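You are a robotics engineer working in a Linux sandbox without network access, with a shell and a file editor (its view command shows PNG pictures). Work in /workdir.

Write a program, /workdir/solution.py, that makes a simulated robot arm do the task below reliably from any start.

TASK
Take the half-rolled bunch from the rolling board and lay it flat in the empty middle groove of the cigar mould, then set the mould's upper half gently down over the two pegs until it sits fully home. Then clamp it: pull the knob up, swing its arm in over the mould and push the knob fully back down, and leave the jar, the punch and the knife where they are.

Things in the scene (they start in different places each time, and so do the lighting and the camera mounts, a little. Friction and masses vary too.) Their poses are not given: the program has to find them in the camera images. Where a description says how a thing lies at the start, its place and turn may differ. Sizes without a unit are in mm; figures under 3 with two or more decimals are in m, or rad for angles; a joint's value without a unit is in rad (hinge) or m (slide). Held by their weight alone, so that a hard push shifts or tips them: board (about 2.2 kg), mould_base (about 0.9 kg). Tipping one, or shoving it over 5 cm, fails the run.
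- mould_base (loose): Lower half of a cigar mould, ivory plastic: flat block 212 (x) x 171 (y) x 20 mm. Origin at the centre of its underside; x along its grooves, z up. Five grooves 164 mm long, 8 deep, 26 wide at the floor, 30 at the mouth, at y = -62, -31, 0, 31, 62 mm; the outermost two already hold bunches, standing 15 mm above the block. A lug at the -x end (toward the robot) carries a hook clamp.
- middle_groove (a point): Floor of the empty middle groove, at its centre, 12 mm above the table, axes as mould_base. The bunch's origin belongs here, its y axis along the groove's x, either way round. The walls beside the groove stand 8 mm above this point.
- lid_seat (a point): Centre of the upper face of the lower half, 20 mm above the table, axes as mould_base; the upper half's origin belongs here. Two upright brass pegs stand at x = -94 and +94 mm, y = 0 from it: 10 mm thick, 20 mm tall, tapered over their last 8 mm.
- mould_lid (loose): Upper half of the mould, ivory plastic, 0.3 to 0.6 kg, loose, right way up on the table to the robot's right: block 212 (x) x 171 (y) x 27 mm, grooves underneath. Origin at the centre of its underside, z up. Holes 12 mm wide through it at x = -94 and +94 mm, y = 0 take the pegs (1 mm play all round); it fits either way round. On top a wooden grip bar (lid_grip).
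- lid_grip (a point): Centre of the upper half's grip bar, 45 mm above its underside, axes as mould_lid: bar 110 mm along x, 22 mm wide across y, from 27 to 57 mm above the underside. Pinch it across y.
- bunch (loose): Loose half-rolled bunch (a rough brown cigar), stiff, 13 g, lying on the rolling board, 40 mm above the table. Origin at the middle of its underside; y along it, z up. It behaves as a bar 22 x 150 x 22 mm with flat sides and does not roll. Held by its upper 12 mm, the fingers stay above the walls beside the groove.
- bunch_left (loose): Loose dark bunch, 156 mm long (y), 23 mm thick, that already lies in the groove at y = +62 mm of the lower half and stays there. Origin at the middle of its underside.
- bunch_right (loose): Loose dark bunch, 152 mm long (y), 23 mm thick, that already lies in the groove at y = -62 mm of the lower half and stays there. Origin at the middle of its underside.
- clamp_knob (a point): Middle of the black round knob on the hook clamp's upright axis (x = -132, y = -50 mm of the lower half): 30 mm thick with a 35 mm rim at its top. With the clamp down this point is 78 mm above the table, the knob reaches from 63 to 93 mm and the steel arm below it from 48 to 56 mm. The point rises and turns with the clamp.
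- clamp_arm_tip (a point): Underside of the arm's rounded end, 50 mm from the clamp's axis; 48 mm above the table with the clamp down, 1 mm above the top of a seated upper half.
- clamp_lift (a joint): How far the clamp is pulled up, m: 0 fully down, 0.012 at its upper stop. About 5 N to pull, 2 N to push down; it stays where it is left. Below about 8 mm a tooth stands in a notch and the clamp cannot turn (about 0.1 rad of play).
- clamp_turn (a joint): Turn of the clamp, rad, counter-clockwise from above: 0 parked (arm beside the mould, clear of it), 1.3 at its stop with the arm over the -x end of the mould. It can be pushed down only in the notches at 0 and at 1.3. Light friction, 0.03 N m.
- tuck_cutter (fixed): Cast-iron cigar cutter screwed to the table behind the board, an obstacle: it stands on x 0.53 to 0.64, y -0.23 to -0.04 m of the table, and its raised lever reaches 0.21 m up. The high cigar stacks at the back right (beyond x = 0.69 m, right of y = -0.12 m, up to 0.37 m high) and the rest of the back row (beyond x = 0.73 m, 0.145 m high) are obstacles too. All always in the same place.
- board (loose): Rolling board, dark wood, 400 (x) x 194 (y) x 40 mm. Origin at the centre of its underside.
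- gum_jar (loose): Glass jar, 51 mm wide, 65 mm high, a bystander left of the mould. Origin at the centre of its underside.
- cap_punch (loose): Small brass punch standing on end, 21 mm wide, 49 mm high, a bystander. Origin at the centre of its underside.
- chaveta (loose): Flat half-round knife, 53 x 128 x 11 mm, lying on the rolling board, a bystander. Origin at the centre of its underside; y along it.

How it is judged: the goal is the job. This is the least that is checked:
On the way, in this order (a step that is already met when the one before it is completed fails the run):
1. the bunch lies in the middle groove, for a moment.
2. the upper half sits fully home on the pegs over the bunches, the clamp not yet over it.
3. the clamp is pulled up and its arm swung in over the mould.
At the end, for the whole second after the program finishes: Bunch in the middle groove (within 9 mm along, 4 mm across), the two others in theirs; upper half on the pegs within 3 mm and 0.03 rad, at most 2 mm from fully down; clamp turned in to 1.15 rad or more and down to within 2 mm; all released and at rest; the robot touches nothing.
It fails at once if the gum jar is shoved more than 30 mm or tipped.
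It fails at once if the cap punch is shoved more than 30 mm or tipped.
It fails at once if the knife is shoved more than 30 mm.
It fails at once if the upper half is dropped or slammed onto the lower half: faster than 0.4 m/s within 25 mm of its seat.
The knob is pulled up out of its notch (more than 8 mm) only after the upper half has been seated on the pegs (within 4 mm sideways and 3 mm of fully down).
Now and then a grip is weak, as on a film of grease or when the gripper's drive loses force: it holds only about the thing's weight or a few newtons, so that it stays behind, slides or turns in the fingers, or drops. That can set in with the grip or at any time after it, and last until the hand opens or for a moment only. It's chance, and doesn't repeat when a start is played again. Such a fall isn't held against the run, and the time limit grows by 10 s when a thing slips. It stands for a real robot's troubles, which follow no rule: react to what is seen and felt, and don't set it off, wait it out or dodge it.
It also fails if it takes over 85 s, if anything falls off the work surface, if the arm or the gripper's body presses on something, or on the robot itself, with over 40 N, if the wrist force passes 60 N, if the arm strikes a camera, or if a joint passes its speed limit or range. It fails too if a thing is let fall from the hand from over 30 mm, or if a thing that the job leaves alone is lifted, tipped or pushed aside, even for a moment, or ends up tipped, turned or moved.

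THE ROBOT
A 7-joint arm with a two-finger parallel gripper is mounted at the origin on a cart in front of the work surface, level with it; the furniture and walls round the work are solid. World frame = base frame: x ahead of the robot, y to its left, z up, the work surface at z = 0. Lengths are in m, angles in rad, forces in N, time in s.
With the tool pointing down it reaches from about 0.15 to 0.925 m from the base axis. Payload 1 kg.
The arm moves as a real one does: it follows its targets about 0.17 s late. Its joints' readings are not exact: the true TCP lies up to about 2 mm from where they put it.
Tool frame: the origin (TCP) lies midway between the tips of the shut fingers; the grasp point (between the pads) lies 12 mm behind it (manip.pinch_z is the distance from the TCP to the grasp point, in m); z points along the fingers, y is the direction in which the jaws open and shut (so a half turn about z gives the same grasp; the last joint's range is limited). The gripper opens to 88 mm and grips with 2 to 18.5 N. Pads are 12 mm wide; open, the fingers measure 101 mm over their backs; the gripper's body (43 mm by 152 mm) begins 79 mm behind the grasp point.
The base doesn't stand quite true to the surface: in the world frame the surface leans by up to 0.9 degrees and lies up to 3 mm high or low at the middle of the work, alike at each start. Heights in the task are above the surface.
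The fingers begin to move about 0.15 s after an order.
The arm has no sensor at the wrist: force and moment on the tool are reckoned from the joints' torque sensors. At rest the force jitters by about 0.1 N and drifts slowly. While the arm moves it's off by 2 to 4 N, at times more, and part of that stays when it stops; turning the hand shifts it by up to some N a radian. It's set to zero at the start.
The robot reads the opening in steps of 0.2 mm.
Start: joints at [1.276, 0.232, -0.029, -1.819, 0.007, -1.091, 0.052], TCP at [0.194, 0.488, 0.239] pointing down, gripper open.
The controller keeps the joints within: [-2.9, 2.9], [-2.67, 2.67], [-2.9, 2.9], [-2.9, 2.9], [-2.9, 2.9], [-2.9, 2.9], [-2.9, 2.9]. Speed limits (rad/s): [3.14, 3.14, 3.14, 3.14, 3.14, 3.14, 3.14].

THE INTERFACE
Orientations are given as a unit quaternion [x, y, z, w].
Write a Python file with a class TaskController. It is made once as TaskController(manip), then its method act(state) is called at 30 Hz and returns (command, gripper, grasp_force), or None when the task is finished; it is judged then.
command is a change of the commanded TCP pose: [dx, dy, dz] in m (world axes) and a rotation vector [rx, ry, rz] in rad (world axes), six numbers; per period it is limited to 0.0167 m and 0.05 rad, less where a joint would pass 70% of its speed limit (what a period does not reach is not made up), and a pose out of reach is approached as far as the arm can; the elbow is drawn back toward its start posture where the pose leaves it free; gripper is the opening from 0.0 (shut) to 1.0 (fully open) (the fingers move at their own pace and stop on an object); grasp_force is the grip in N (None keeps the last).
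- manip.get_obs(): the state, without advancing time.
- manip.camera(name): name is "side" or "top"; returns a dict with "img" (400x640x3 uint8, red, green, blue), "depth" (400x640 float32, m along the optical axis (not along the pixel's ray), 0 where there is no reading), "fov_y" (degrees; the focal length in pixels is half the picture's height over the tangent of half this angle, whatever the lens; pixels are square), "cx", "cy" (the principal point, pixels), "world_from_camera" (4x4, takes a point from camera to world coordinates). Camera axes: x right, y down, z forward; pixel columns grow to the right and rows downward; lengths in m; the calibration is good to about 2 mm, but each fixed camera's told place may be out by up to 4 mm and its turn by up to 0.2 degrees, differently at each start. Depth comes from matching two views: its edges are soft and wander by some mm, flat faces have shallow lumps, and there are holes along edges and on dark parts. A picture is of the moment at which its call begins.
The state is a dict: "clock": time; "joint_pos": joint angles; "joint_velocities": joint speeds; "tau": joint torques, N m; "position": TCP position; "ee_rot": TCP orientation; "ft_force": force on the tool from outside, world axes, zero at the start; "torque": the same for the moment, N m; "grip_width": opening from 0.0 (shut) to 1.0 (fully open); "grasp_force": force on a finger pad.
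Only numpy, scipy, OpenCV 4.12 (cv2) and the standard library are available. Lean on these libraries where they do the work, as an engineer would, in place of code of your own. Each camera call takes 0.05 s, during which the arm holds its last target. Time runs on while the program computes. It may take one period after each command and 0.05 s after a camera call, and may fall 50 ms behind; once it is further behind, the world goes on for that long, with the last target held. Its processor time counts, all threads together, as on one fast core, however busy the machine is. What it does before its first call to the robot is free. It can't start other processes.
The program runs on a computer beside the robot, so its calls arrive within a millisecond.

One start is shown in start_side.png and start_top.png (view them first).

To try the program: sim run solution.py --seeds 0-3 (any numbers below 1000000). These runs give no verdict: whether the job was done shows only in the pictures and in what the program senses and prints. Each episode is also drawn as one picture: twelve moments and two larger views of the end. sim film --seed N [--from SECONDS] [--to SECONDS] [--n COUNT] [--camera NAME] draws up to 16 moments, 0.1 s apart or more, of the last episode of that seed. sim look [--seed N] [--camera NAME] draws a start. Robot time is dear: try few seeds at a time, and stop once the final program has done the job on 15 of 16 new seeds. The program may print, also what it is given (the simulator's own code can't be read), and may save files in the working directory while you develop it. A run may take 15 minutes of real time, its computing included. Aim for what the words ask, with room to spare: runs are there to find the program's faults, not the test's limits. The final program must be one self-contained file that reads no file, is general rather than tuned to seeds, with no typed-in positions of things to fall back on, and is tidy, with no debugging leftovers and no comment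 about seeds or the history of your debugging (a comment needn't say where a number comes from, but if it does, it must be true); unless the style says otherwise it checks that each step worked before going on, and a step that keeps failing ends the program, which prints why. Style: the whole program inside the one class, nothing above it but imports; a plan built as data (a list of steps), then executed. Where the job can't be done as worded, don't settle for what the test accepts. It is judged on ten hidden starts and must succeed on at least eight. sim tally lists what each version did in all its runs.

View /workdir/start_side.png

View /workdir/start_top.png

```bash
cd /workdir; ls -la; sim --help; sim run --help; sim look --help; sim film --help; nproc; python3 -V; python3 -c "import matplotlib"
```

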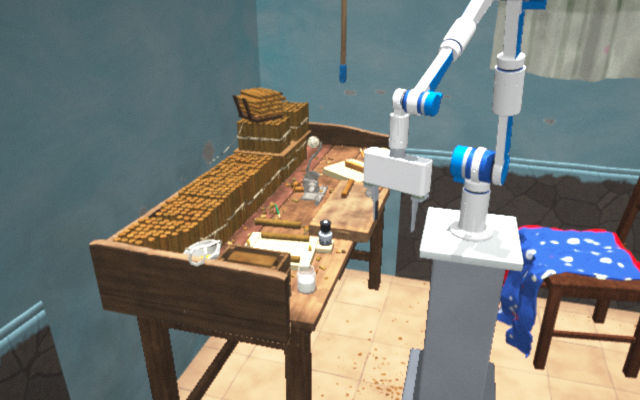

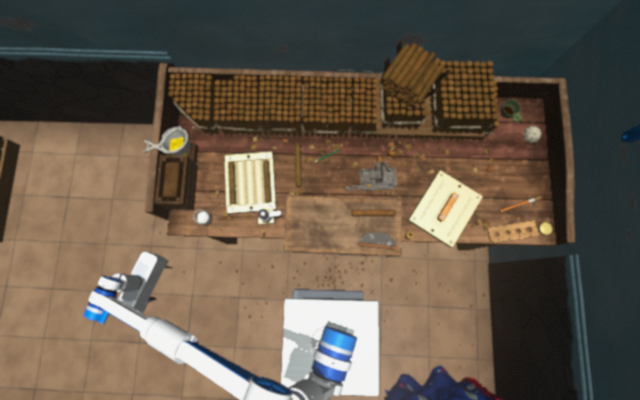

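```text
total 740
drwxr-xr-x  3 agent agent   4096 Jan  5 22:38 .
drwxr-xr-x 23 root  root    4096 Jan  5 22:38 ..
drwxr-xr-x  2 agent agent   4096 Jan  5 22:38 pics
-rw-r--r--  1 agent agent 398370 Jan  1  1970 start_side.png
-rw-r--r--  1 agent agent 340713 Jan  1  1970 start_top.png
usage: sim [-h] {run,look,film,tally} ...

positional arguments:
  {run,look,film,tally}

options:
  -h, --help            show this help message and exit
usage: sim run [-h] [--seeds SEEDS] [--film] program

positional arguments:
  program

options:
  -h, --help     show this help message and exit
  --seeds SEEDS
  --film
usage: sim look [-h] [--seed SEED] [--camera CAMERA]

options:
  -h, --help       show this help message and exit
  --seed SEED
  --camera CAMERA
usage: sim film [-h] [--seed SEED] [--from START] [--to STOP] [--n N]
                [--camera CAMERA]

options:
  -h, --help       show this help message and exit
  --seed SEED
  --from START
  --to STOP
  --n N
  --camera CAMERA
4
Python 3.13.15
Traceback (most recent call last):
  File "<string>", line 1, in <module>
    import matplotlib
ModuleNotFoundError: No module named 'matplotlib'
```

```bash
cd /workdir; mkdir -p data; cat > cap.py <<'E'
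import numpy as np, pickle, glob, time
class TaskController:
    def __init__(s, manip):
        s.m=manip
    def act(s, st):
        d={c:[s.m.camera(c) for i in range(4)] for c in ('top','side')}
        d['st']=st
        k=int(abs(d['top'][0]['world_from_camera'][0,3])*1e7)
        pickle.dump(d,open(f'data/cap_{k}.pkl','wb'))
        print(k, st, s.m.pinch_z, [a for a in dir(s.m) if a[0]!='_'])
        for c in ('top','side'):
            print({k:v for k,v in d[c][0].items() if k not in('img','depth')})
        return None
E
time sim run cap.py --seeds 0-5; ls data pics
```

```text
seed 0: ran (1.7 s)
  peaks (forces smoothed over 0.04 s; joint_speed as a share of its limit): {'wrist_N': 0.01, 'joint_speed': 0.0}
  printed:
    2263212 {'clock': 0.0, 'joint_pos': array([ 1.2754916 ,  0.23216849, -0.02863595, -1.82031389,  0.00758624,
           -1.09089287,  0.05210306]), 'joint_velocities': array([-0.00176913, -0.00069208, -0.00146754,  0.00071102,  0.00084824,
            0.002107  ,  0.00043683]), 'tau': array([  0.06583205, -10.99904365,  -0.32262617,   5.82123376,
            -0.2163105 ,   0.02366285,   0.01109145]), 'position': array([0.19391942, 0.4873693 , 0.23777824]), 'ee_rot': array([ 8.27585389e-01,  5.61339215e-01, -7.10342489e-04,  4.52938413e-04]), 'ft_force': array([0., 0., 0.]), 'torque': array([-0.00247151, -0.00159866, -0.00371754]), 'grasp_force': 0.0, 'grip_width': 0.9991375397185656} 0.0115 ['MotionError', 'camera', 'get_obs', 'pinch_z']
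    {'fov_y': 53.76378242105572, 'cx': 318.03362857379364, 'cy': 202.12893654070604, 'world_from_camera': array([[ 3.99583643e-03, -9.81902143e-01,  1.89346811e-01,
             2.26321282e-01],
           [-9.99990607e-01, -4.24143107e-03, -8.91862676e-04,
             6.24988345e-02],
           [ 1.67882332e-03, -1.89341468e-01, -9.81909869e-01,
             1.36728989e+00],
           [ 0.00000000e+00,  0.00000000e+00,  0.00000000e+00,
             1.00000000e+00]])}
    {'fov_y': 44.237117875573446, 'cx': 329.34760584485036, 'cy': 201.1048154649977, 'world_from_camera': array([[-0.96384884, -0.08893783,  0.2511682 ,  0.03988504],
           [-0.26558609,  0.39650982, -0.87877414,  1.49043041],
           [-0.02143439, -0.91371222, -0.40579618,  0.75008929],
           [ 0.        ,  0.        ,  0.        ,  1.        ]])}
seed 1: ran (1.7 s)
  peaks (forces smoothed over 0.04 s; joint_speed as a share of its limit): {'wrist_N': 0.01, 'joint_speed': 0.0}
  printed:
    2285916 {'clock': 0.0, 'joint_pos': array([ 1.2754936 ,  0.23217033, -0.02863874, -1.82031589,  0.00758681,
           -1.09088757,  0.05209909]), 'joint_velocities': array([-1.50580129e-03, -2.33263732e-05,  1.96804400e-03,  2.26884227e-03,
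            1.07427713e-03,  7.40133149e-04,  9.52733466e-04]), 'tau': array([ 6.74511662e-02, -1.09869959e+01, -3.16834354e-01,  5.83557531e+00,
           -2.05578478e-01,  2.82900505e-02,  1.09028154e-02]), 'position': array([0.19391976, 0.48736954, 0.23777652]), 'ee_rot': array([ 8.27584555e-01,  5.61340446e-01, -7.09686464e-04,  4.52568212e-04]), 'ft_force': array([0., 0., 0.]), 'torque': array([ 0.0036685 , -0.00839337,  0.00248326]), 'grasp_force': 0.0, 'grip_width': 0.9991375397185656} 0.0115 ['MotionError', 'camera', 'get_obs', 'pinch_z']
    {'fov_y': 53.76378242105572, 'cx': 318.03362857379364, 'cy': 202.12893654070604, 'world_from_camera': array([[-0.01918862, -0.98610467,  0.16501325,  0.22859164],
           [-0.99980786,  0.01826413, -0.00711818,  0.05105571],
           [ 0.00400545, -0.16511813, -0.98626566,  1.36440055],
           [ 0.        ,  0.        ,  0.        ,  1.        ]])}
    {'fov_y': 44.237117875573446, 'cx': 329.34760584485036, 'cy': 201.1048154649977, 'world_from_camera': array([[-0.96726448, -0.0933394 ,  0.23598133,  0.05724778],
           [-0.25331927,  0.41056179, -0.87593856,  1.49561049],
           [-0.01512534, -0.90704287, -0.4207665 ,  0.77317995],
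           [ 0.        ,  0.        ,  0.        ,  1.        ]])}
seed 2: ran (1.7 s)
  peaks (forces smoothed over 0.04 s; joint_speed as a share of its limit): {'wrist_N': 0.01, 'joint_speed': 0.0}
  printed:
    2129212 {'clock': 0.0, 'joint_pos': array([ 1.27549631,  0.2321704 , -0.02863745, -1.82031408,  0.00758462,
           -1.09088596,  0.05210043]), 'joint_velocities': array([ 0.00115414,  0.00069515,  0.00110295, -0.00060177,  0.00085198,
           -0.00017869,  0.0003961 ]), 'tau': array([ 6.56146983e-02, -1.09980544e+01, -3.34840741e-01,  5.82110234e+00,
           -2.13009880e-01,  2.44805188e-02, -1.94014692e-03]), 'position': array([0.19391882, 0.48737154, 0.23777725]), 'ee_rot': array([ 8.27583534e-01,  5.61341954e-01, -7.07859350e-04,  4.52212859e-04]), 'ft_force': array([0., 0., 0.]), 'torque': array([ 0.0009239 ,  0.00482005, -0.00262518]), 'grasp_force': 0.0, 'grip_width': 0.9991375397185656} 0.0115 ['MotionError', 'camera', 'get_obs', 'pinch_z']
    {'fov_y': 53.76378242105572, 'cx': 318.03362857379364, 'cy': 202.12893654070604, 'world_from_camera': array([[-0.02865137, -0.98254859,  0.18378619,  0.21292126],
           [-0.99955318,  0.02972844,  0.00310728,  0.04446519],
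           [-0.00851673, -0.18361504, -0.98296133,  1.39091869],
           [ 0.        ,  0.        ,  0.        ,  1.        ]])}
    {'fov_y': 44.237117875573446, 'cx': 329.34760584485036, 'cy': 201.1048154649977, 'world_from_camera': array([[-0.96318783, -0.08567258,  0.2548125 ,  0.06181091],
           [-0.26721625,  0.40879414, -0.87262983,  1.48933017],
           [-0.02940541, -0.90859648, -0.41663865,  0.76794031],
           [ 0.        ,  0.        ,  0.        ,  1.        ]])}
seed 3: ran (1.7 s)
  peaks (forces smoothed over 0.04 s; joint_speed as a share of its limit): {'wrist_N': 0.01, 'joint_speed': 0.0}
  printed:
    2284370 {'clock': 0.0, 'joint_pos': array([ 1.27549436,  0.23217004, -0.02863946, -1.82031431,  0.00758951,
           -1.09088862,  0.05210106]), 'joint_velocities': array([ 2.14181684e-04,  1.05054427e-03, -3.31567145e-04, -1.82503172e-04,
           -2.04410536e-05, -1.72239708e-03,  1.61266187e-04]), 'tau': array([  0.07784635, -10.99290954,  -0.32855072,   5.81009966,
            -0.2133231 ,   0.03147336,   0.01341724]), 'position': array([0.1939192 , 0.48737015, 0.23777725]), 'ee_rot': array([ 8.27585439e-01,  5.61339143e-01, -7.10036019e-04,  4.51425640e-04]), 'ft_force': array([0., 0., 0.]), 'torque': array([-0.00244155, -0.00339419, -0.00519031]), 'grasp_force': 0.0, 'grip_width': 0.9991375397185656} 0.0115 ['MotionError', 'camera', 'get_obs', 'pinch_z']
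    {'fov_y': 53.76378242105572, 'cx': 318.03362857379364, 'cy': 202.12893654070604, 'world_from_camera': array([[-0.01237369, -0.98499844,  0.17211907,  0.22843705],
           [-0.99989975,  0.01337357,  0.00465082,  0.04391845],
           [-0.0068829 , -0.17204427, -0.98506517,  1.38636729],
           [ 0.        ,  0.        ,  0.        ,  1.        ]])}
    {'fov_y': 44.237117875573446, 'cx': 329.34760584485036, 'cy': 201.1048154649977, 'world_from_camera': array([[-0.95536741, -0.14006911,  0.26010336,  0.03944383],
           [-0.29483646,  0.39675459, -0.86928549,  1.48598355],
           [ 0.01856284, -0.90717498, -0.42034389,  0.76412553],
           [ 0.        ,  0.        ,  0.        ,  1.        ]])}
seed 4: ran (1.7 s)
  peaks (forces smoothed over 0.04 s; joint_speed as a share of its limit): {'wrist_N': 0.01, 'joint_speed': 0.0}
  printed:
    2303895 {'clock': 0.0, 'joint_pos': array([ 1.27549408,  0.23217042, -0.02863802, -1.8203127 ,  0.00758723,
           -1.09088876,  0.05209671]), 'joint_velocities': array([-0.00048903, -0.00074596, -0.0008029 ,  0.00113572,  0.0006702 ,
           -0.00098745,  0.0001566 ]), 'tau': array([ 6.99382598e-02, -1.10078047e+01, -3.32953375e-01,  5.82331177e+00,
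           -2.18803794e-01,  4.03411998e-02, -4.85872447e-03]), 'position': array([0.19391948, 0.48737103, 0.23777774]), 'ee_rot': array([ 8.27583604e-01,  5.61341849e-01, -7.09091212e-04,  4.51774249e-04]), 'ft_force': array([0., 0., 0.]), 'torque': array([ 0.00964058, -0.00692426,  0.01035288]), 'grasp_force': 0.0, 'grip_width': 0.9991375397185656} 0.0115 ['MotionError', 'camera', 'get_obs', 'pinch_z']
    {'fov_y': 53.76378242105572, 'cx': 318.03362857379364, 'cy': 202.12893654070604, 'world_from_camera': array([[-0.03122148, -0.98109   ,  0.19101737,  0.23038951],
           [-0.99950953,  0.03018091, -0.00835516,  0.04955494],
           [ 0.00243209, -0.19118455, -0.9815511 ,  1.36188388],
           [ 0.        ,  0.        ,  0.        ,  1.        ]])}
    {'fov_y': 44.237117875573446, 'cx': 329.34760584485036, 'cy': 201.1048154649977, 'world_from_camera': array([[-0.95737771, -0.13270933,  0.25654658,  0.04635399],
           [-0.28835281,  0.38762602, -0.87555624,  1.4975691 ],
           [ 0.01675035, -0.91221396, -0.40937162,  0.7736104 ],
           [ 0.        ,  0.        ,  0.        ,  1.        ]])}
seed 5: ran (1.7 s)
  peaks (forces smoothed over 0.04 s; joint_speed as a share of its limit): {'wrist_N': 0.01, 'joint_speed': 0.0}
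  printed:
    2039717 {'clock': 0.0, 'joint_pos': array([ 1.27549451,  0.23216829, -0.02863854, -1.82031737,  0.00758761,
           -1.09089128,  0.0520961 ]), 'joint_velocities': array([-0.00085162, -0.00154253,  0.00057139,  0.00068295,  0.0007733 ,
           -0.00289788, -0.00088745]), 'tau': array([  0.07496337, -11.01073091,  -0.32191138,   5.80455413,
            -0.22097785,   0.02148847,   0.01600798]), 'position': array([0.19391845, 0.4873681 , 0.23777696]), 'ee_rot': array([ 8.27583510e-01,  5.61341983e-01, -7.11189622e-04,  4.53194497e-04]), 'ft_force': array([0., 0., 0.]), 'torque': array([-0.00081474,  0.0021808 ,  0.00349585]), 'grasp_force': 0.0, 'grip_width': 0.9991375397185656} 0.0115 ['MotionError', 'camera', 'get_obs', 'pinch_z']
    {'fov_y': 53.76378242105572, 'cx': 318.03362857379364, 'cy': 202.12893654070604, 'world_from_camera': array([[-1.82711318e-02, -9.80434289e-01,  1.95996865e-01,
             2.03971722e-01],
           [-9.99832988e-01,  1.79953963e-02, -3.18768737e-03,
             5.00771041e-02],
           [-4.01723266e-04, -1.96022374e-01, -9.80599341e-01,
             1.39111775e+00],
           [ 0.00000000e+00,  0.00000000e+00,  0.00000000e+00,
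             1.00000000e+00]])}
    {'fov_y': 44.237117875573446, 'cx': 329.34760584485036, 'cy': 201.1048154649977, 'world_from_camera': array([[-0.96734739, -0.08254442,  0.23963607,  0.06941197],
           [-0.25200839,  0.41409071, -0.87465459,  1.48562536],
           [-0.02703322, -0.90648513, -0.42137146,  0.75802811],
           [ 0.        ,  0.        ,  0.        ,  1.        ]])}
6 run
data:
cap_2039717.pkl
cap_2129212.pkl
cap_2263212.pkl
cap_2284370.pkl
cap_2285916.pkl
cap_2303895.pkl

pics:

real	0m12.775s
user	0m0.020s
sys	0m0.000s
```

```bash
cd /workdir; i=0; for k in 2263212 2285916 2129212 2284370 2303895 2039717; do mv data/cap_$k.pkl data/s$i.pkl; i=$((i+1)); done
cat > util.py <<'E'
import numpy as np, pickle, cv2
def load(i): return pickle.load(open(f'data/s{i}.pkl','rb'))
def cloud(c,d=None):
    d=c['depth'] if d is None else d
    f=200/np.tan(np.radians(c['fov_y'])/2)
    v,u=np.mgrid[:400,:640]
    P=np.dstack([(u-c['cx'])/f*d,(v-c['cy'])/f*d,d])
    T=c['world_from_camera']
    return P@T[:3,:3].T+T[:3,3]
E
cat > v1.py <<'E'
from util import *
rows=[]
for i in range(6):
    c=load(i)['top'][0]
    rows.append(cv2.resize(c['img'][125:275,170:520,::-1],None,fx=2.7,fy=2.7,interpolation=cv2.INTER_CUBIC))
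cv2.imwrite('a.png',np.vstack([np.hstack(rows[i:i+2]) for i in (0,2,4)]))
D=load(0)
out=[]
for cam,sl in (('top',np.s_[125:275,170:520]),('side',np.s_[140:290,150:500])):
    c=D[cam][0]
    z=cloud(c)[...,2]
    zi=cv2.applyColorMap(np.clip((z+.01)/.11*255,0,255).astype('u1'),cv2.COLORMAP_TURBO); zi[c['depth']==0]=0
    cv2.imwrite(cam+'.png',np.vstack([cv2.resize(c['img'][sl][...,::-1],None,fx=5,fy=5,interpolation=cv2.INTER_CUBIC),cv2.resize(zi[sl],None,fx=5,fy=5,interpolation=cv2.INTER_NEAREST)]))
    a,b=D[cam][0],D[cam][1]
    m=(a['depth']>0)&(b['depth']>0)
    print(np.std(a['img'].astype(float)-b['img']),np.median(abs(a['depth']-b['depth'])[sl][m[sl]]))
E
python3 v1.py
```

View /workdir/a.png

View /workdir/top.png

View /workdir/side.png

```text
1.2130845861858015 0.003563404
2.3279883219424935 0.0046604276
```

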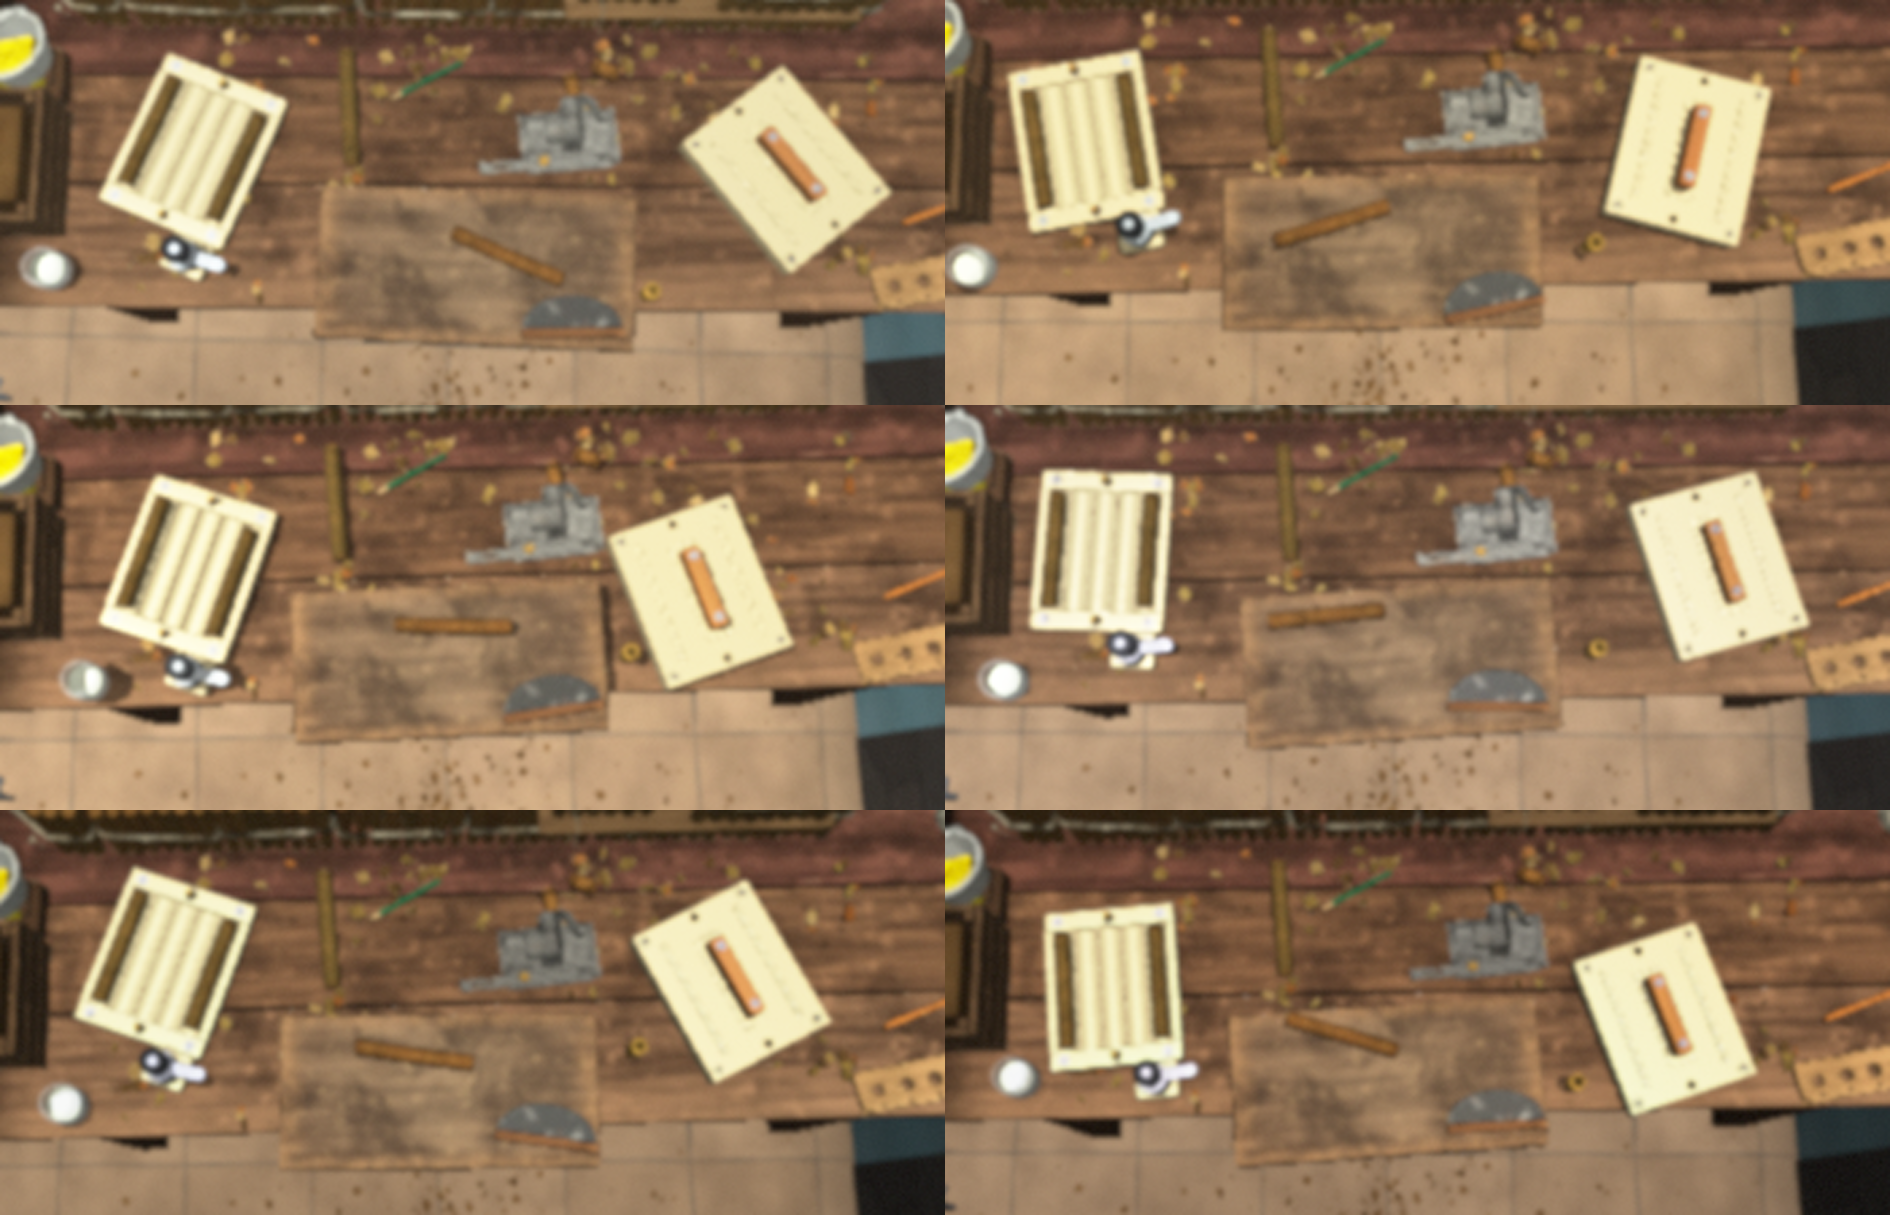

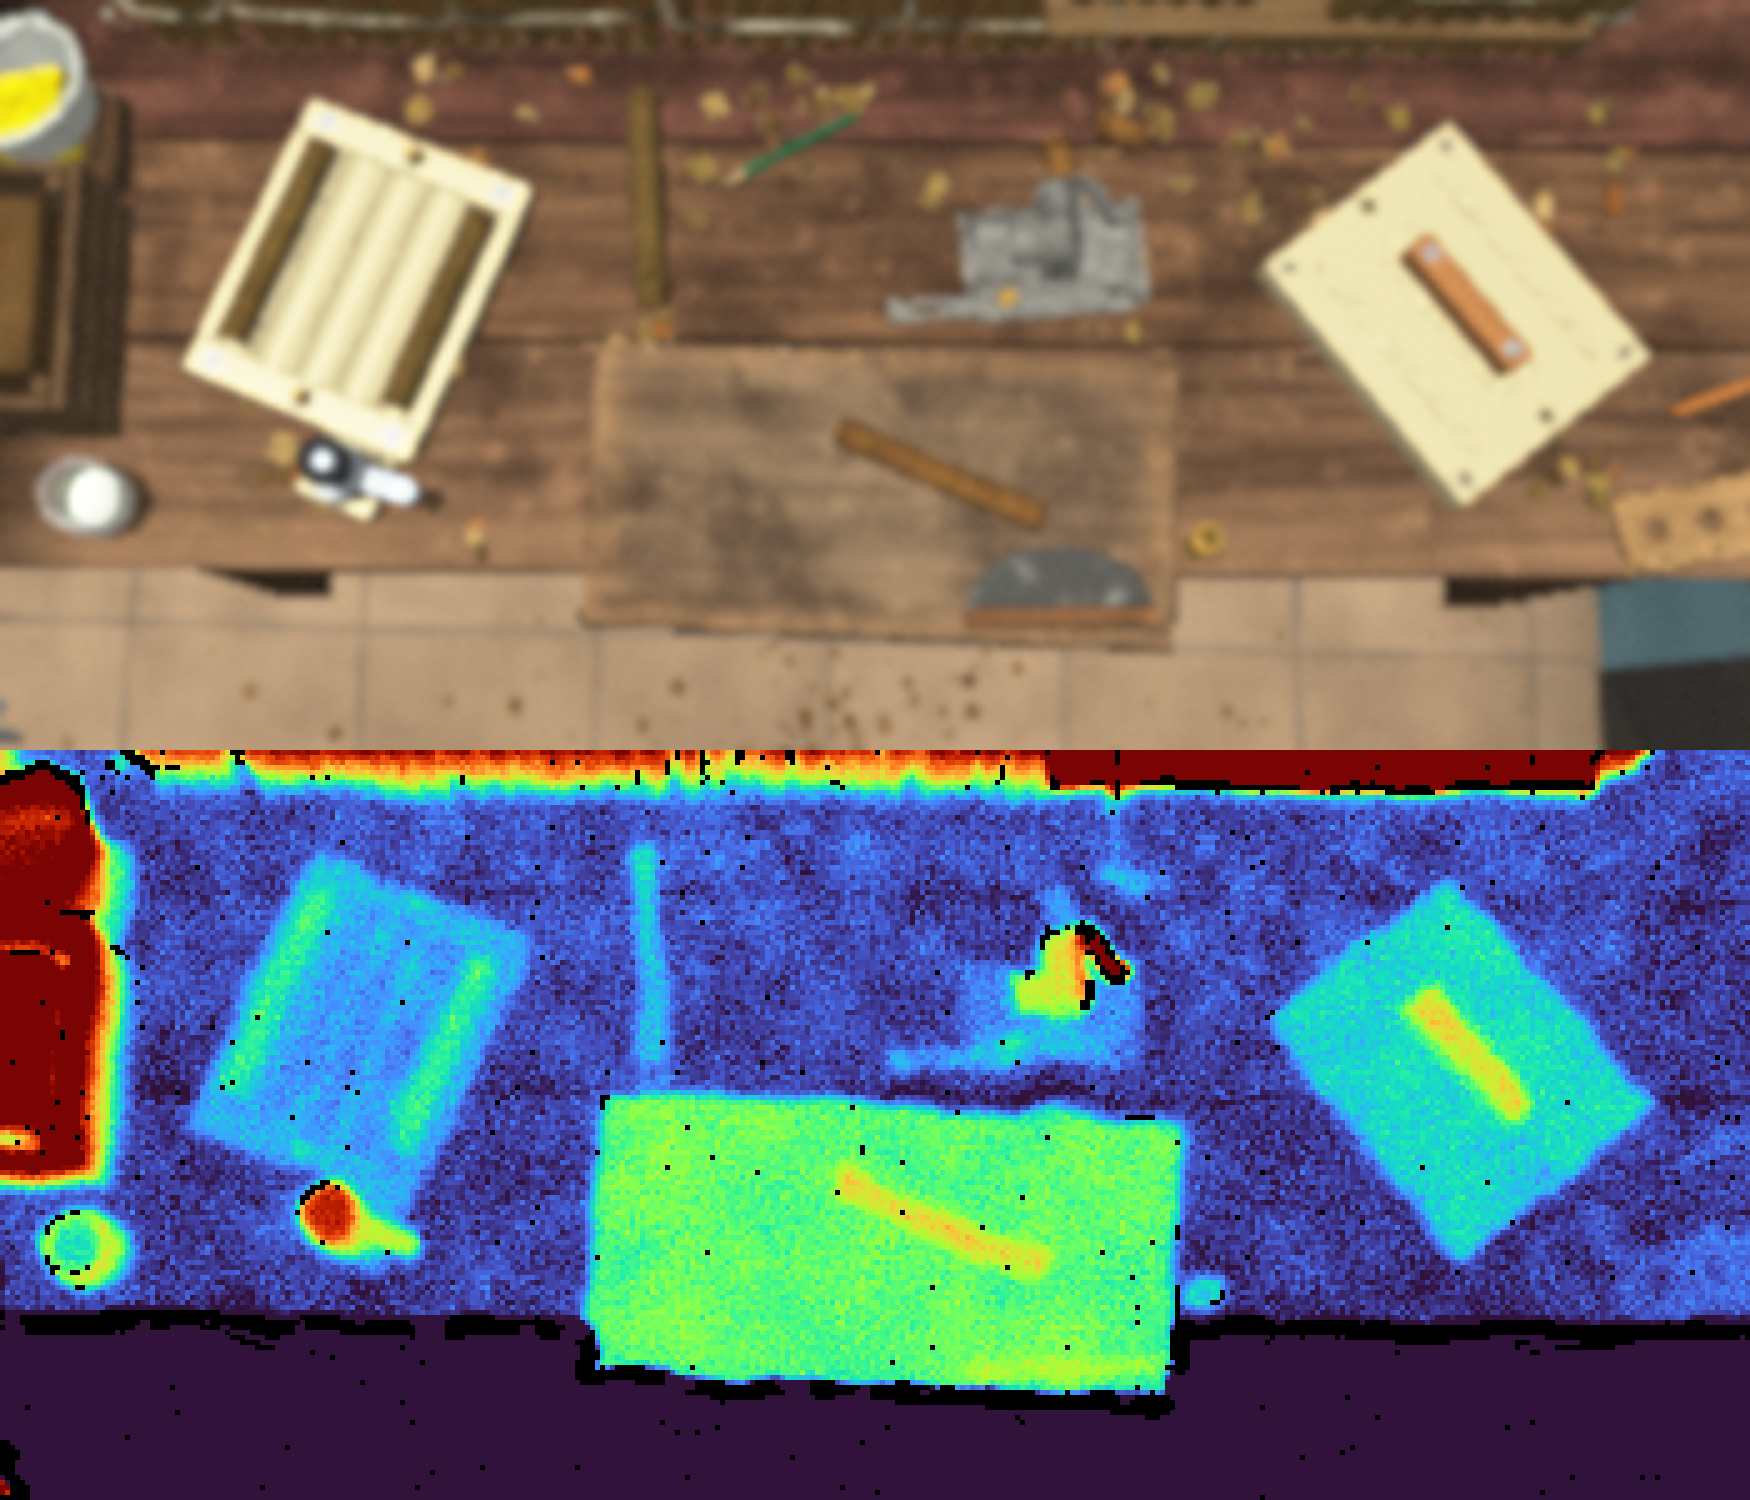

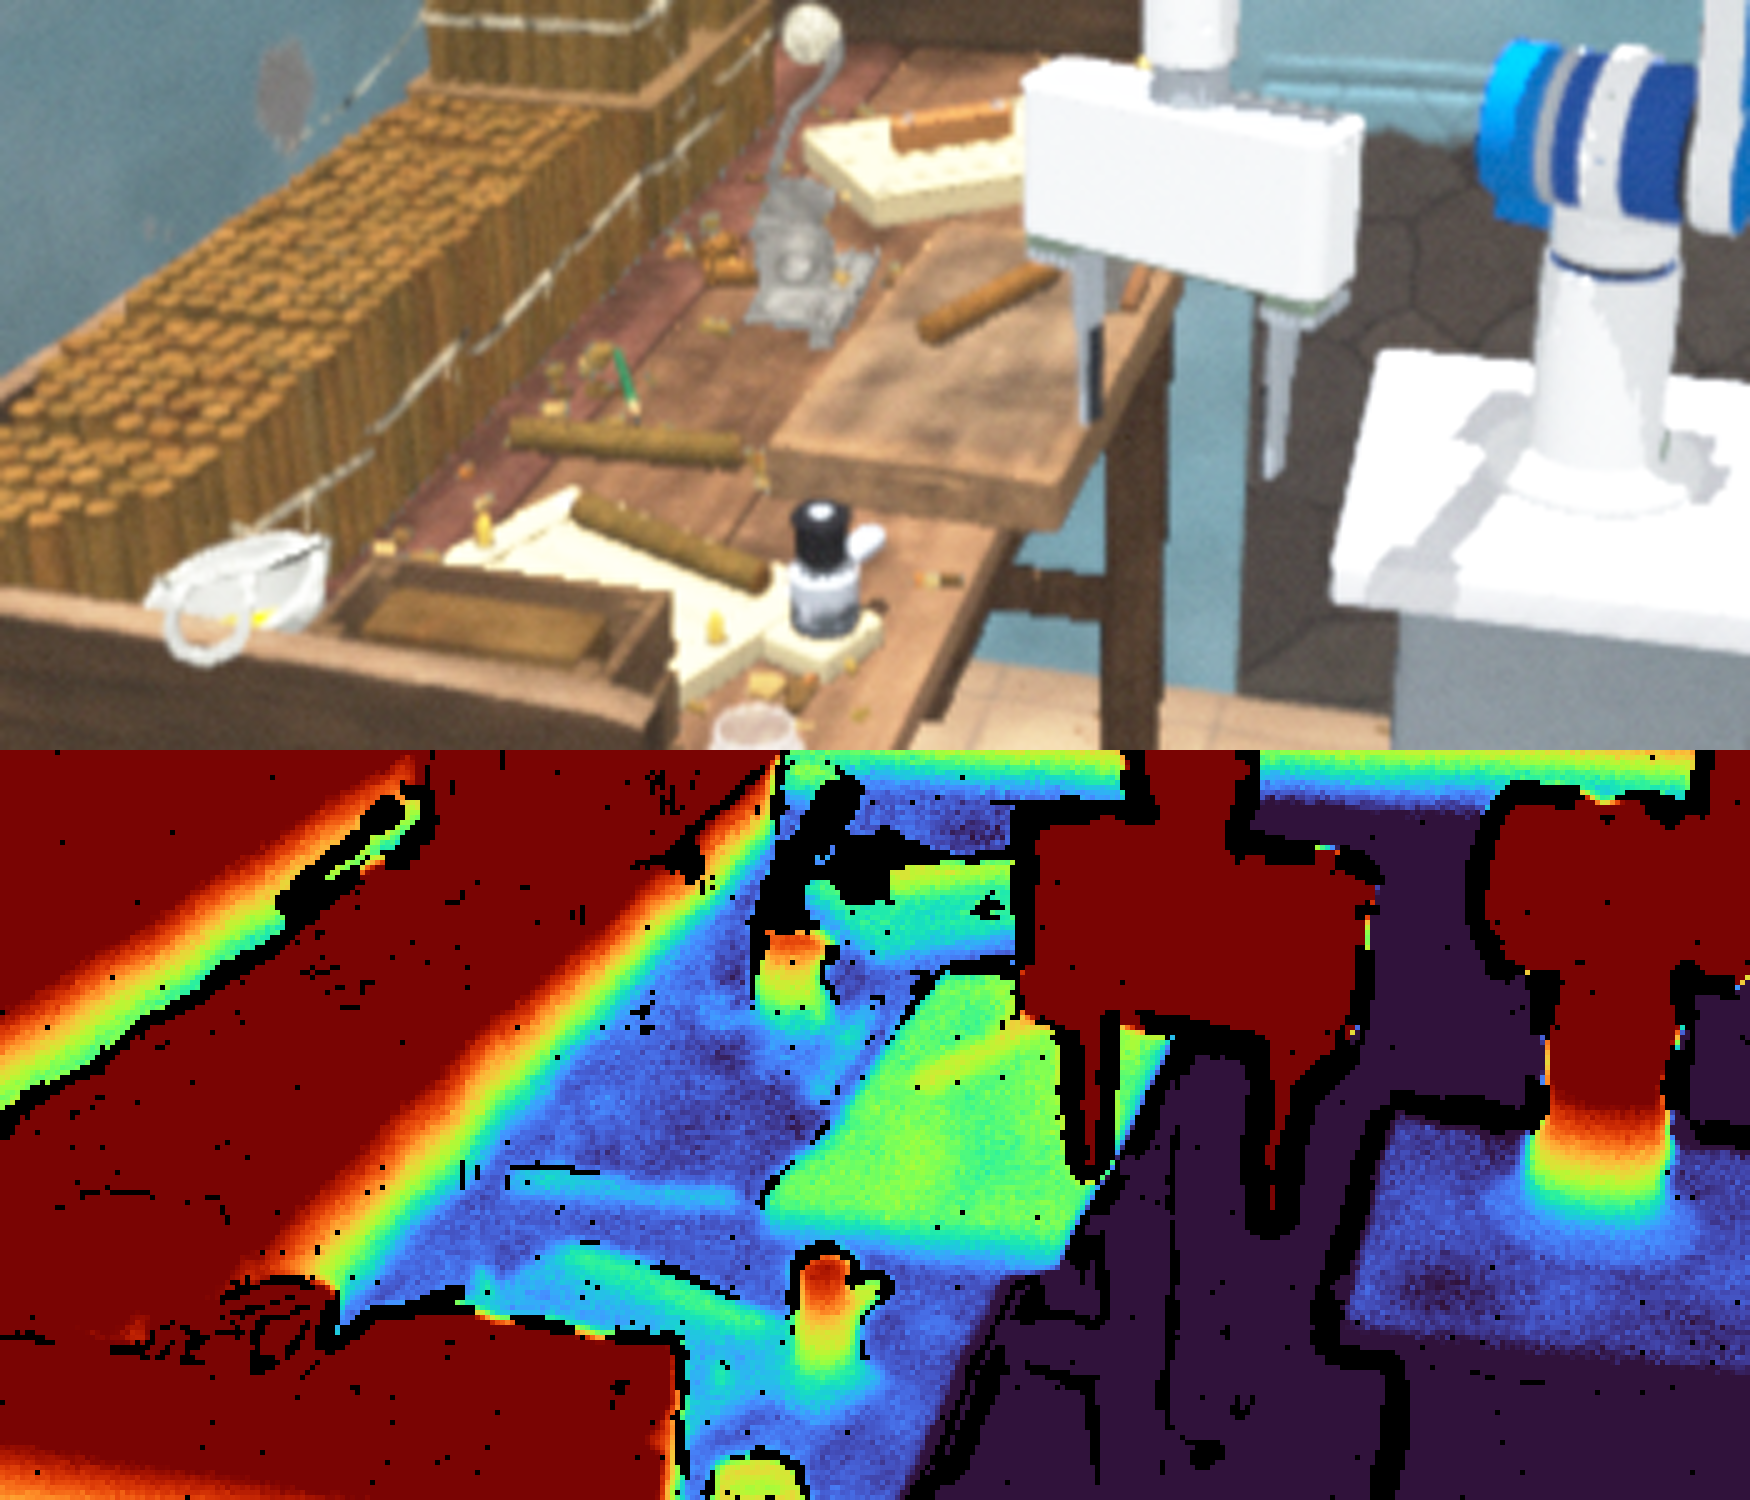

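```bash
cd /workdir; cat > v2.py <<'E'
from util import *
from scipy import ndimage as ni, optimize as so
np.set_printoptions(precision=4,suppress=True,linewidth=160)
tiles=[]
for i in range(6):
    D=load(i); c=D['top'][0]
    img=np.mean([k['img'] for k in D['top']],0).astype('f4')
    ds=np.array([k['depth'] for k in D['top']]); d=ds.sum(0)/np.maximum((ds>0).sum(0),1)
    P=cloud(c,d)
    m=(P[...,0]>.36)&(P[...,0]<.7)&(P[...,1]>-.65)&(P[...,1]<.48)&(abs(P[...,2])<.015)
    Q=P[m]; k=np.ones(len(Q),bool); A=np.c_[Q[:,0]-.5,Q[:,1],np.ones(len(Q))]
    for it in range(6):
        w=np.linalg.lstsq(A[k],Q[k,2],rcond=None)[0]; k=abs(A@w-Q[:,2])<.006
    print(i,'plane',w)
    H=P[...,2]-(w[0]*(P[...,0]-.5)+w[1]*P[...,1]+w[2])
    T=c['world_from_camera'];f=200/np.tan(np.radians(c['fov_y'])/2)
    def samp(xy,h):
        z=w[0]*(xy[...,0]-.5)+w[1]*xy[...,1]+w[2]+h
        q=(np.dstack([xy,z])-T[:3,3])@T[:3,:3]
        return cv2.remap(img,(q[...,0]/q[...,2]*f+c['cx']).astype('f4'),(q[...,1]/q[...,2]*f+c['cy']).astype('f4'),cv2.INTER_CUBIC)
    iv=(img[...,1]>170)&(img[...,1]>.88*img[...,0])&(img[...,2]<.93*img[...,1])&(H>.005)&(H<.045)&(P[...,0]>.3)
    iv=ni.binary_opening(ni.binary_fill_holes(iv),iterations=3)
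    L,n=ni.label(iv)
    for j in range(1,n+1):
        if (L==j).sum()<1500: continue
        (x,y),(a,b),t=cv2.minAreaRect(P[L==j][:,:2].astype('f4'))
        t=np.radians(t+(90 if a<b else 0)); t=(t+np.pi/2)%np.pi-np.pi/2
        h=.02 if y>0 else .027
        for it in range(3):
            R=np.array([[np.cos(t),-np.sin(t)],[np.sin(t),np.cos(t)]])
            off=[];sl=[]
            for nrm,half,ln in (((1,0),.106,.07),((-1,0),.106,.07),((0,1),.0855,.09),((0,-1),.0855,.09)):
                nrm=np.array(nrm);tg=np.array([-nrm[1],nrm[0]])
                s=np.linspace(-ln,ln,40); r=np.linspace(-.012,.012,49)
                if y>0 and nrm[0]<0: s=np.linspace(-ln,0,40)
                g=samp((nrm*(half+r)[None,:,None]+tg*s[:,None,None])@R.T+[x,y],h)[...,1]
                mid=(g[:,8:13].mean(1)+g[:,-5:].mean(1))/2
                e=np.array([np.interp(-mm,-np.minimum.accumulate(gg[10:]),r[10:]) for gg,mm in zip(g,mid)])
                p=so.least_squares(lambda p:p[0]*s+p[1]-e,[0,0],loss='soft_l1',f_scale=.0003).x
                off.append(p[1]);sl.append(p[0])
            x,y=np.array([x,y])+R@[(off[0]-off[1])/2,(off[2]-off[3])/2]; t-=np.median(sl)
        print('  ',np.array([x,y,t]),'off',np.array(off)*1e3,'sl',np.array(sl),'H',np.median(H[L==j]),np.median(img[L==j],0))
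        X,Y=np.meshgrid(np.arange(.125,-.175,-.0006),np.arange(.1,-.1,-.0006),indexing='ij')
        im=samp(np.dstack([X,Y])@R.T+[x,y],h)[...,::-1].clip(0,255).astype('u1').copy()
        cv2.rectangle(im,(24,32),(309,385),(255,0,0))
        tiles.append((y<0,im))
cv2.imwrite('a.png',np.vstack([np.hstack([t for k,t in tiles if k==b]) for b in (0,1)]))
E
python3 v2.py
```

View /workdir/a.png

```text
0 plane [ 0.0095  0.0004 -0.0028]
   [ 0.5652  0.3319 -0.3926] off [2.0293 2.0279 2.7174 2.9279] sl [-0.0034  0.006  -0.0006  0.0002] H 0.01762758819624915 [232.75 222.75 174.  ]
   [ 0.5429 -0.4372  0.6546] off [1.9113 1.8928 2.0491 1.9186] sl [ 0.0013 -0.0012 -0.0014  0.0012] H 0.026853368062041322 [239. 229. 180.]
1 plane [ 0.0049  0.0026 -0.0089]
   [0.5533 0.3783 0.1688] off [1.8748 1.73   2.6198 2.8248] sl [ 0.0056 -0.0071 -0.0003  0.0009] H 0.01747520896014585 [231.5 219.5 164. ]
   [ 0.3845 -0.2582 -0.7917] off [-6.4406 -1.6976 -2.5244 -6.7649] sl [ 0.0101  0.1167 -0.0168  0.0001] H 0.026784571971189188 [246.   236.5  186.75]
2 plane [ 0.0026  0.0018 -0.    ]
   [ 0.541   0.3277 -0.346 ] off [2.2687 2.2463 3.     3.2785] sl [ 0.003   0.0003 -0.0007 -0.0023] H 0.01800126771934424 [238.75 228.   178.25]
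   [ 0.4886 -0.3415  0.3088] off [1.4433 1.4603 2.3619 2.2939] sl [-0.0032 -0.0004  0.0005  0.002 ] H 0.025896360043189414 [246.  237.  188.5]
3 plane [ 0.0059 -0.0017  0.0045]
   [ 0.5571  0.3704 -0.0494] off [0.979  0.9899 2.2769 2.3687] sl [ 0.0037 -0.0245  0.0012 -0.0007] H 0.017297444431767194 [232.75 222.75 178.25]
   [ 0.5243 -0.434   0.2581] off [1.4648 1.4397 1.7266 1.6945] sl [ 0.0027 -0.0025 -0.0015  0.0008] H 0.026510985474522797 [245.   237.   197.75]
4 plane [ 0.0045  0.001  -0.0039]
   [ 0.5785  0.3414 -0.3558] off [1.4371 1.4061 2.1727 2.3621] sl [-0.0042  0.0061 -0.0005  0.0005] H 0.01766562092191265 [230.   222.25 172.  ]
   [ 0.5304 -0.3892  0.4433] off [1.5843 1.576  1.7009 1.7153] sl [ 0.0005  0.0013 -0.0047 -0.0004] H 0.02628615975867358 [245.25 237.75 192.  ]
5 plane [ 0.0024  0.0009 -0.0044]
   [0.5297 0.3543 0.0785] off [1.7566 1.7069 2.2774 2.4546] sl [ 0.0004  0.023  -0.0026 -0.0002] H 0.016987449081899426 [227.5  217.75 166.  ]
   [ 0.4735 -0.3717  0.3048] off [1.8494 1.8361 2.011  2.0222] sl [ 0.      0.0057 -0.004   0.0002] H 0.026302284018282423 [245.25  238.75  194.375]
```

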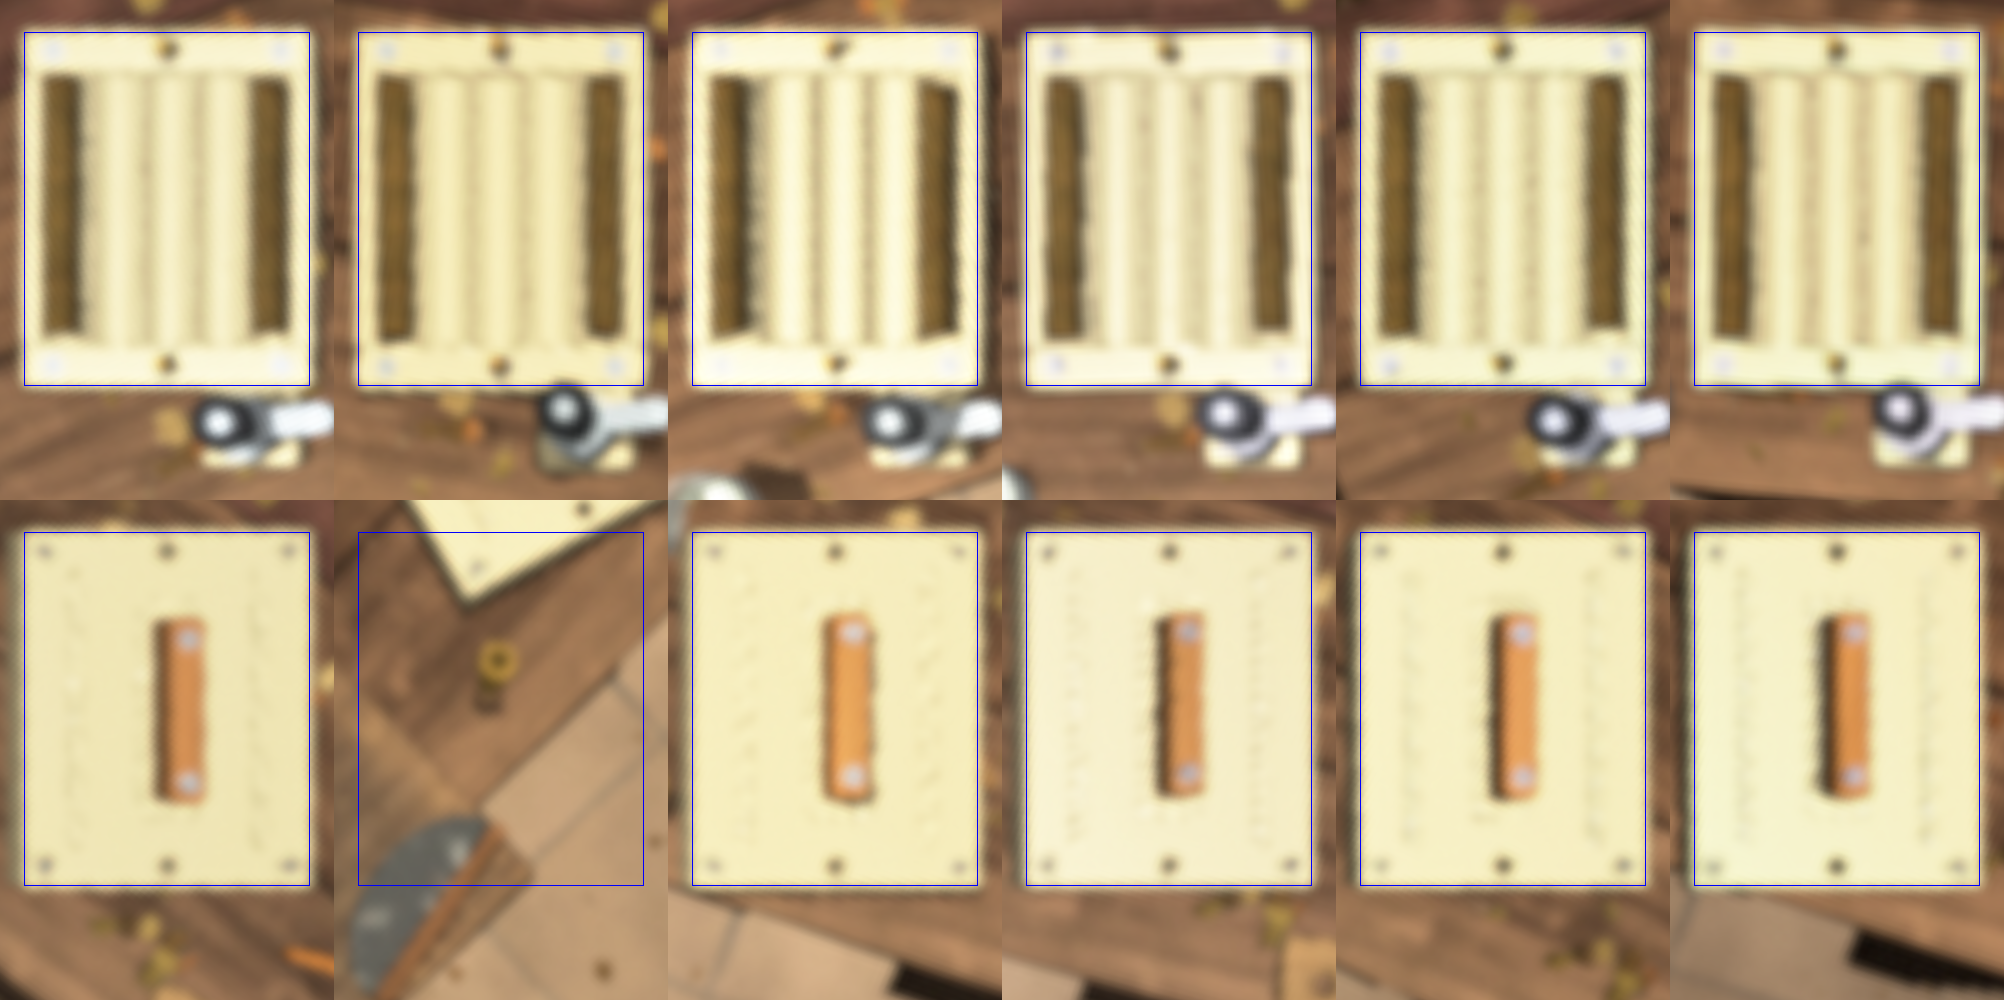

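```bash
cd /workdir; cat > v3.py <<'E'
from util import *
import sys
from scipy import ndimage as ni, optimize as so
np.set_printoptions(precision=2,suppress=True,linewidth=190,sign=' ')
G=float(sys.argv[1]); out=[]
for i in range(6):
    D=load(i); c=D['top'][0]
    img=np.mean([k['img'] for k in D['top']],0).astype('f4'); lin=(img/255)**G
    ds=np.array([k['depth'] for k in D['top']]); d=ds.sum(0)/np.maximum((ds>0).sum(0),1)
    P=cloud(c,d)
    m=(P[...,0]>.36)&(P[...,0]<.7)&(P[...,1]>-.65)&(P[...,1]<.48)&(abs(P[...,2])<.015)
    Q=P[m]; k=np.ones(len(Q),bool); A=np.c_[Q[:,0]-.5,Q[:,1],np.ones(len(Q))]
    for it in range(6):
        w=np.linalg.lstsq(A[k],Q[k,2],rcond=None)[0]; k=abs(A@w-Q[:,2])<.006
    H=P[...,2]-(w[0]*(P[...,0]-.5)+w[1]*P[...,1]+w[2])
    T=c['world_from_camera'];f=200/np.tan(np.radians(c['fov_y'])/2)
    def samp(xy,h,ch):
        z=w[0]*(xy[...,0]-.5)+w[1]*xy[...,1]+w[2]+h
        q=(np.dstack([xy,z])-T[:3,3])@T[:3,:3]
        return ni.map_coordinates(ch,[q[...,1]/q[...,2]*f+c['cy'],q[...,0]/q[...,2]*f+c['cx']],order=3)
    iv=(img[...,1]>170)&(img[...,1]>.88*img[...,0])&(img[...,2]<.93*img[...,1])&(H>.005)&(H<.045)&(P[...,0]>.3)
    iv=ni.binary_opening(ni.binary_fill_holes(iv),iterations=3)&(d>0)
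    L,n=ni.label(iv)
    for j in range(1,n+1):
        if (L==j).sum()<1500: continue
        (x,y),(a,b),t=cv2.minAreaRect(P[L==j][:,:2].astype('f4'))
        t=np.radians(t+(90 if a<b else 0)); t=(t+np.pi/2)%np.pi-np.pi/2
        h=.02 if y>0 else .027
        for it in range(3):
            R=np.array([[np.cos(t),-np.sin(t)],[np.sin(t),np.cos(t)]])
            off=[];sl=[]
            for nrm,half,ln in (((1,0),.106,.07),((-1,0),.106,.07),((0,1),.0855,.09),((0,-1),.0855,.09)):
                nrm=np.array(nrm);tg=np.array([-nrm[1],nrm[0]])
                s=np.linspace(-ln,ln,40); r=np.linspace(-.007,.007,141)
                if y>0 and nrm[0]<0: s=np.linspace(-ln,-.012,40)
                g=samp((nrm*(half+r)[None,:,None]+tg*s[:,None,None])@R.T+[x,y],h,lin[...,1])
                e=r[np.argmin(ni.gaussian_filter1d(g,10,axis=1,order=1,mode='nearest'),1)]
                p=so.least_squares(lambda p:p[0]*s+p[1]-e,[0,0],loss='soft_l1',f_scale=.0005).x
                off.append(p[1]);sl.append(p[0])
            x,y=np.array([x,y])+R@[(off[0]-off[1])/2,(off[2]-off[3])/2]; t-=np.median(sl)
        cs=[]
        def blob(p,ch,hh=h):
            p=np.array(p,float)
            for it in range(6):
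                X,Y=np.meshgrid(*[np.arange(-.006,.0061,.0005)]*2); q=np.dstack([X,Y])+p
                g=samp(q@R.T+[x,y],hh,ch); g=np.maximum(g-(g[8:17,8:17].max()+np.percentile(g,15))/2,0)*(X**2+Y**2<.006**2)
                p=(q*g[...,None]).sum((0,1))/g.sum()
            return p*1e3
        if y>0: cs=np.array([blob((a*.095,b*.068),lin[...,2]) for a in (1,-1) for b in (1,-1)]);hs=np.zeros((2,2))
        else:
            cs=np.array([blob((a*.094,b*.073),-lin[...,0]) for a in (1,-1) for b in (1,-1)])
            hs=np.array([blob((a*.094,0),-lin[...,0]) for a in (1,-1)])
        out.append(f"{y>0} {i} off {np.array(off)*1e3} sl {np.array(sl)*1e3} screws c {cs.mean(0)} half {abs(cs-cs.mean(0)).mean(0)} holes {hs.ravel()} z0 {w[2]*1e3:.1f}")
print('\n'.join(sorted(out)))
E
python3 v3.py 2.2
```

```text
False 0 off [ 0.42  0.41  0.26  0.28] sl [ 1.81 -1.27  0.45 -0.21] screws c [ 0.33 -0.09] half [ 94.2   73.25] holes [ 94.71  -0.22 -94.14  -0.17] z0 -2.8
False 1 off [ 1.2   1.21  1.06  1.04] sl [ 0.02  0.44  0.18 -0.58] screws c [ 0.08 -0.17] half [ 94.6   73.05] holes [ 94.81  -0.13 -94.48  -0.07] z0 -8.9
False 2 off [ 0.52  0.51  0.86  0.84] sl [ 0.03 -1.71  0.08  0.76] screws c [ 0.13 -0.83] half [ 94.39  73.5 ] holes [ 94.45   0.14 -94.26   0.03] z0 -0.0
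False 3 off [ 0.34  0.33  0.44  0.43] sl [ 2.55 -2.14  0.74 -0.77] screws c [ 0.09 -0.06] half [ 93.78  72.54] holes [ 94.25  -0.51 -93.97  -0.09] z0 4.5
False 4 off [ 0.28  0.28  0.4   0.37] sl [ 3.14 -0.74  0.24 -0.62] screws c [ 0.47  0.34] half [ 94.35  72.67] holes [ 94.03  -0.11 -93.96  -0.31] z0 -3.9
False 5 off [ 0.74  0.74  0.69  0.7 ] sl [-2.41  1.71  0.51 -0.49] screws c [-0.17  0.44] half [ 94.53  72.96] holes [ 94.52  -0.11 -94.3   -0.15] z0 -4.4
True 0 off [ 0.7   0.7   1.33  1.33] sl [-1.45  0.81  3.35 -0.95] screws c [-0.36  0.03] half [ 93.95  68.42] holes [ 0.  0.  0.  0.] z0 -2.8
True 1 off [ 0.3   0.3   1.04  1.05] sl [  2.42 -14.27   0.19   0.04] screws c [-0.05  0.13] half [ 95.04  69.17] holes [ 0.  0.  0.  0.] z0 -8.9
True 2 off [ 1.19  1.18  1.66  1.67] sl [-0.08  0.01  1.99 -1.05] screws c [-0.92  0.37] half [ 94.53  67.83] holes [ 0.  0.  0.  0.] z0 -0.0
True 3 off [-0.37 -0.39  0.91  0.9 ] sl [  1.36 -30.57   1.44  -1.55] screws c [-1.41  2.9 ] half [ 94.61  70.42] holes [ 0.  0.  0.  0.] z0 4.5
True 4 off [ 0.21  0.21  0.82  0.82] sl [-5.72  4.89  2.09 -1.95] screws c [ 0.41  1.88] half [ 93.95  67.31] holes [ 0.  0.  0.  0.] z0 -3.9
True 5 off [ 0.45  0.48  0.88  0.88] sl [ 0.71  9.2  -1.87 -1.08] screws c [ 0.78  0.76] half [ 94.11  68.5 ] holes [ 0.  0.  0.  0.] z0 -4.4
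```

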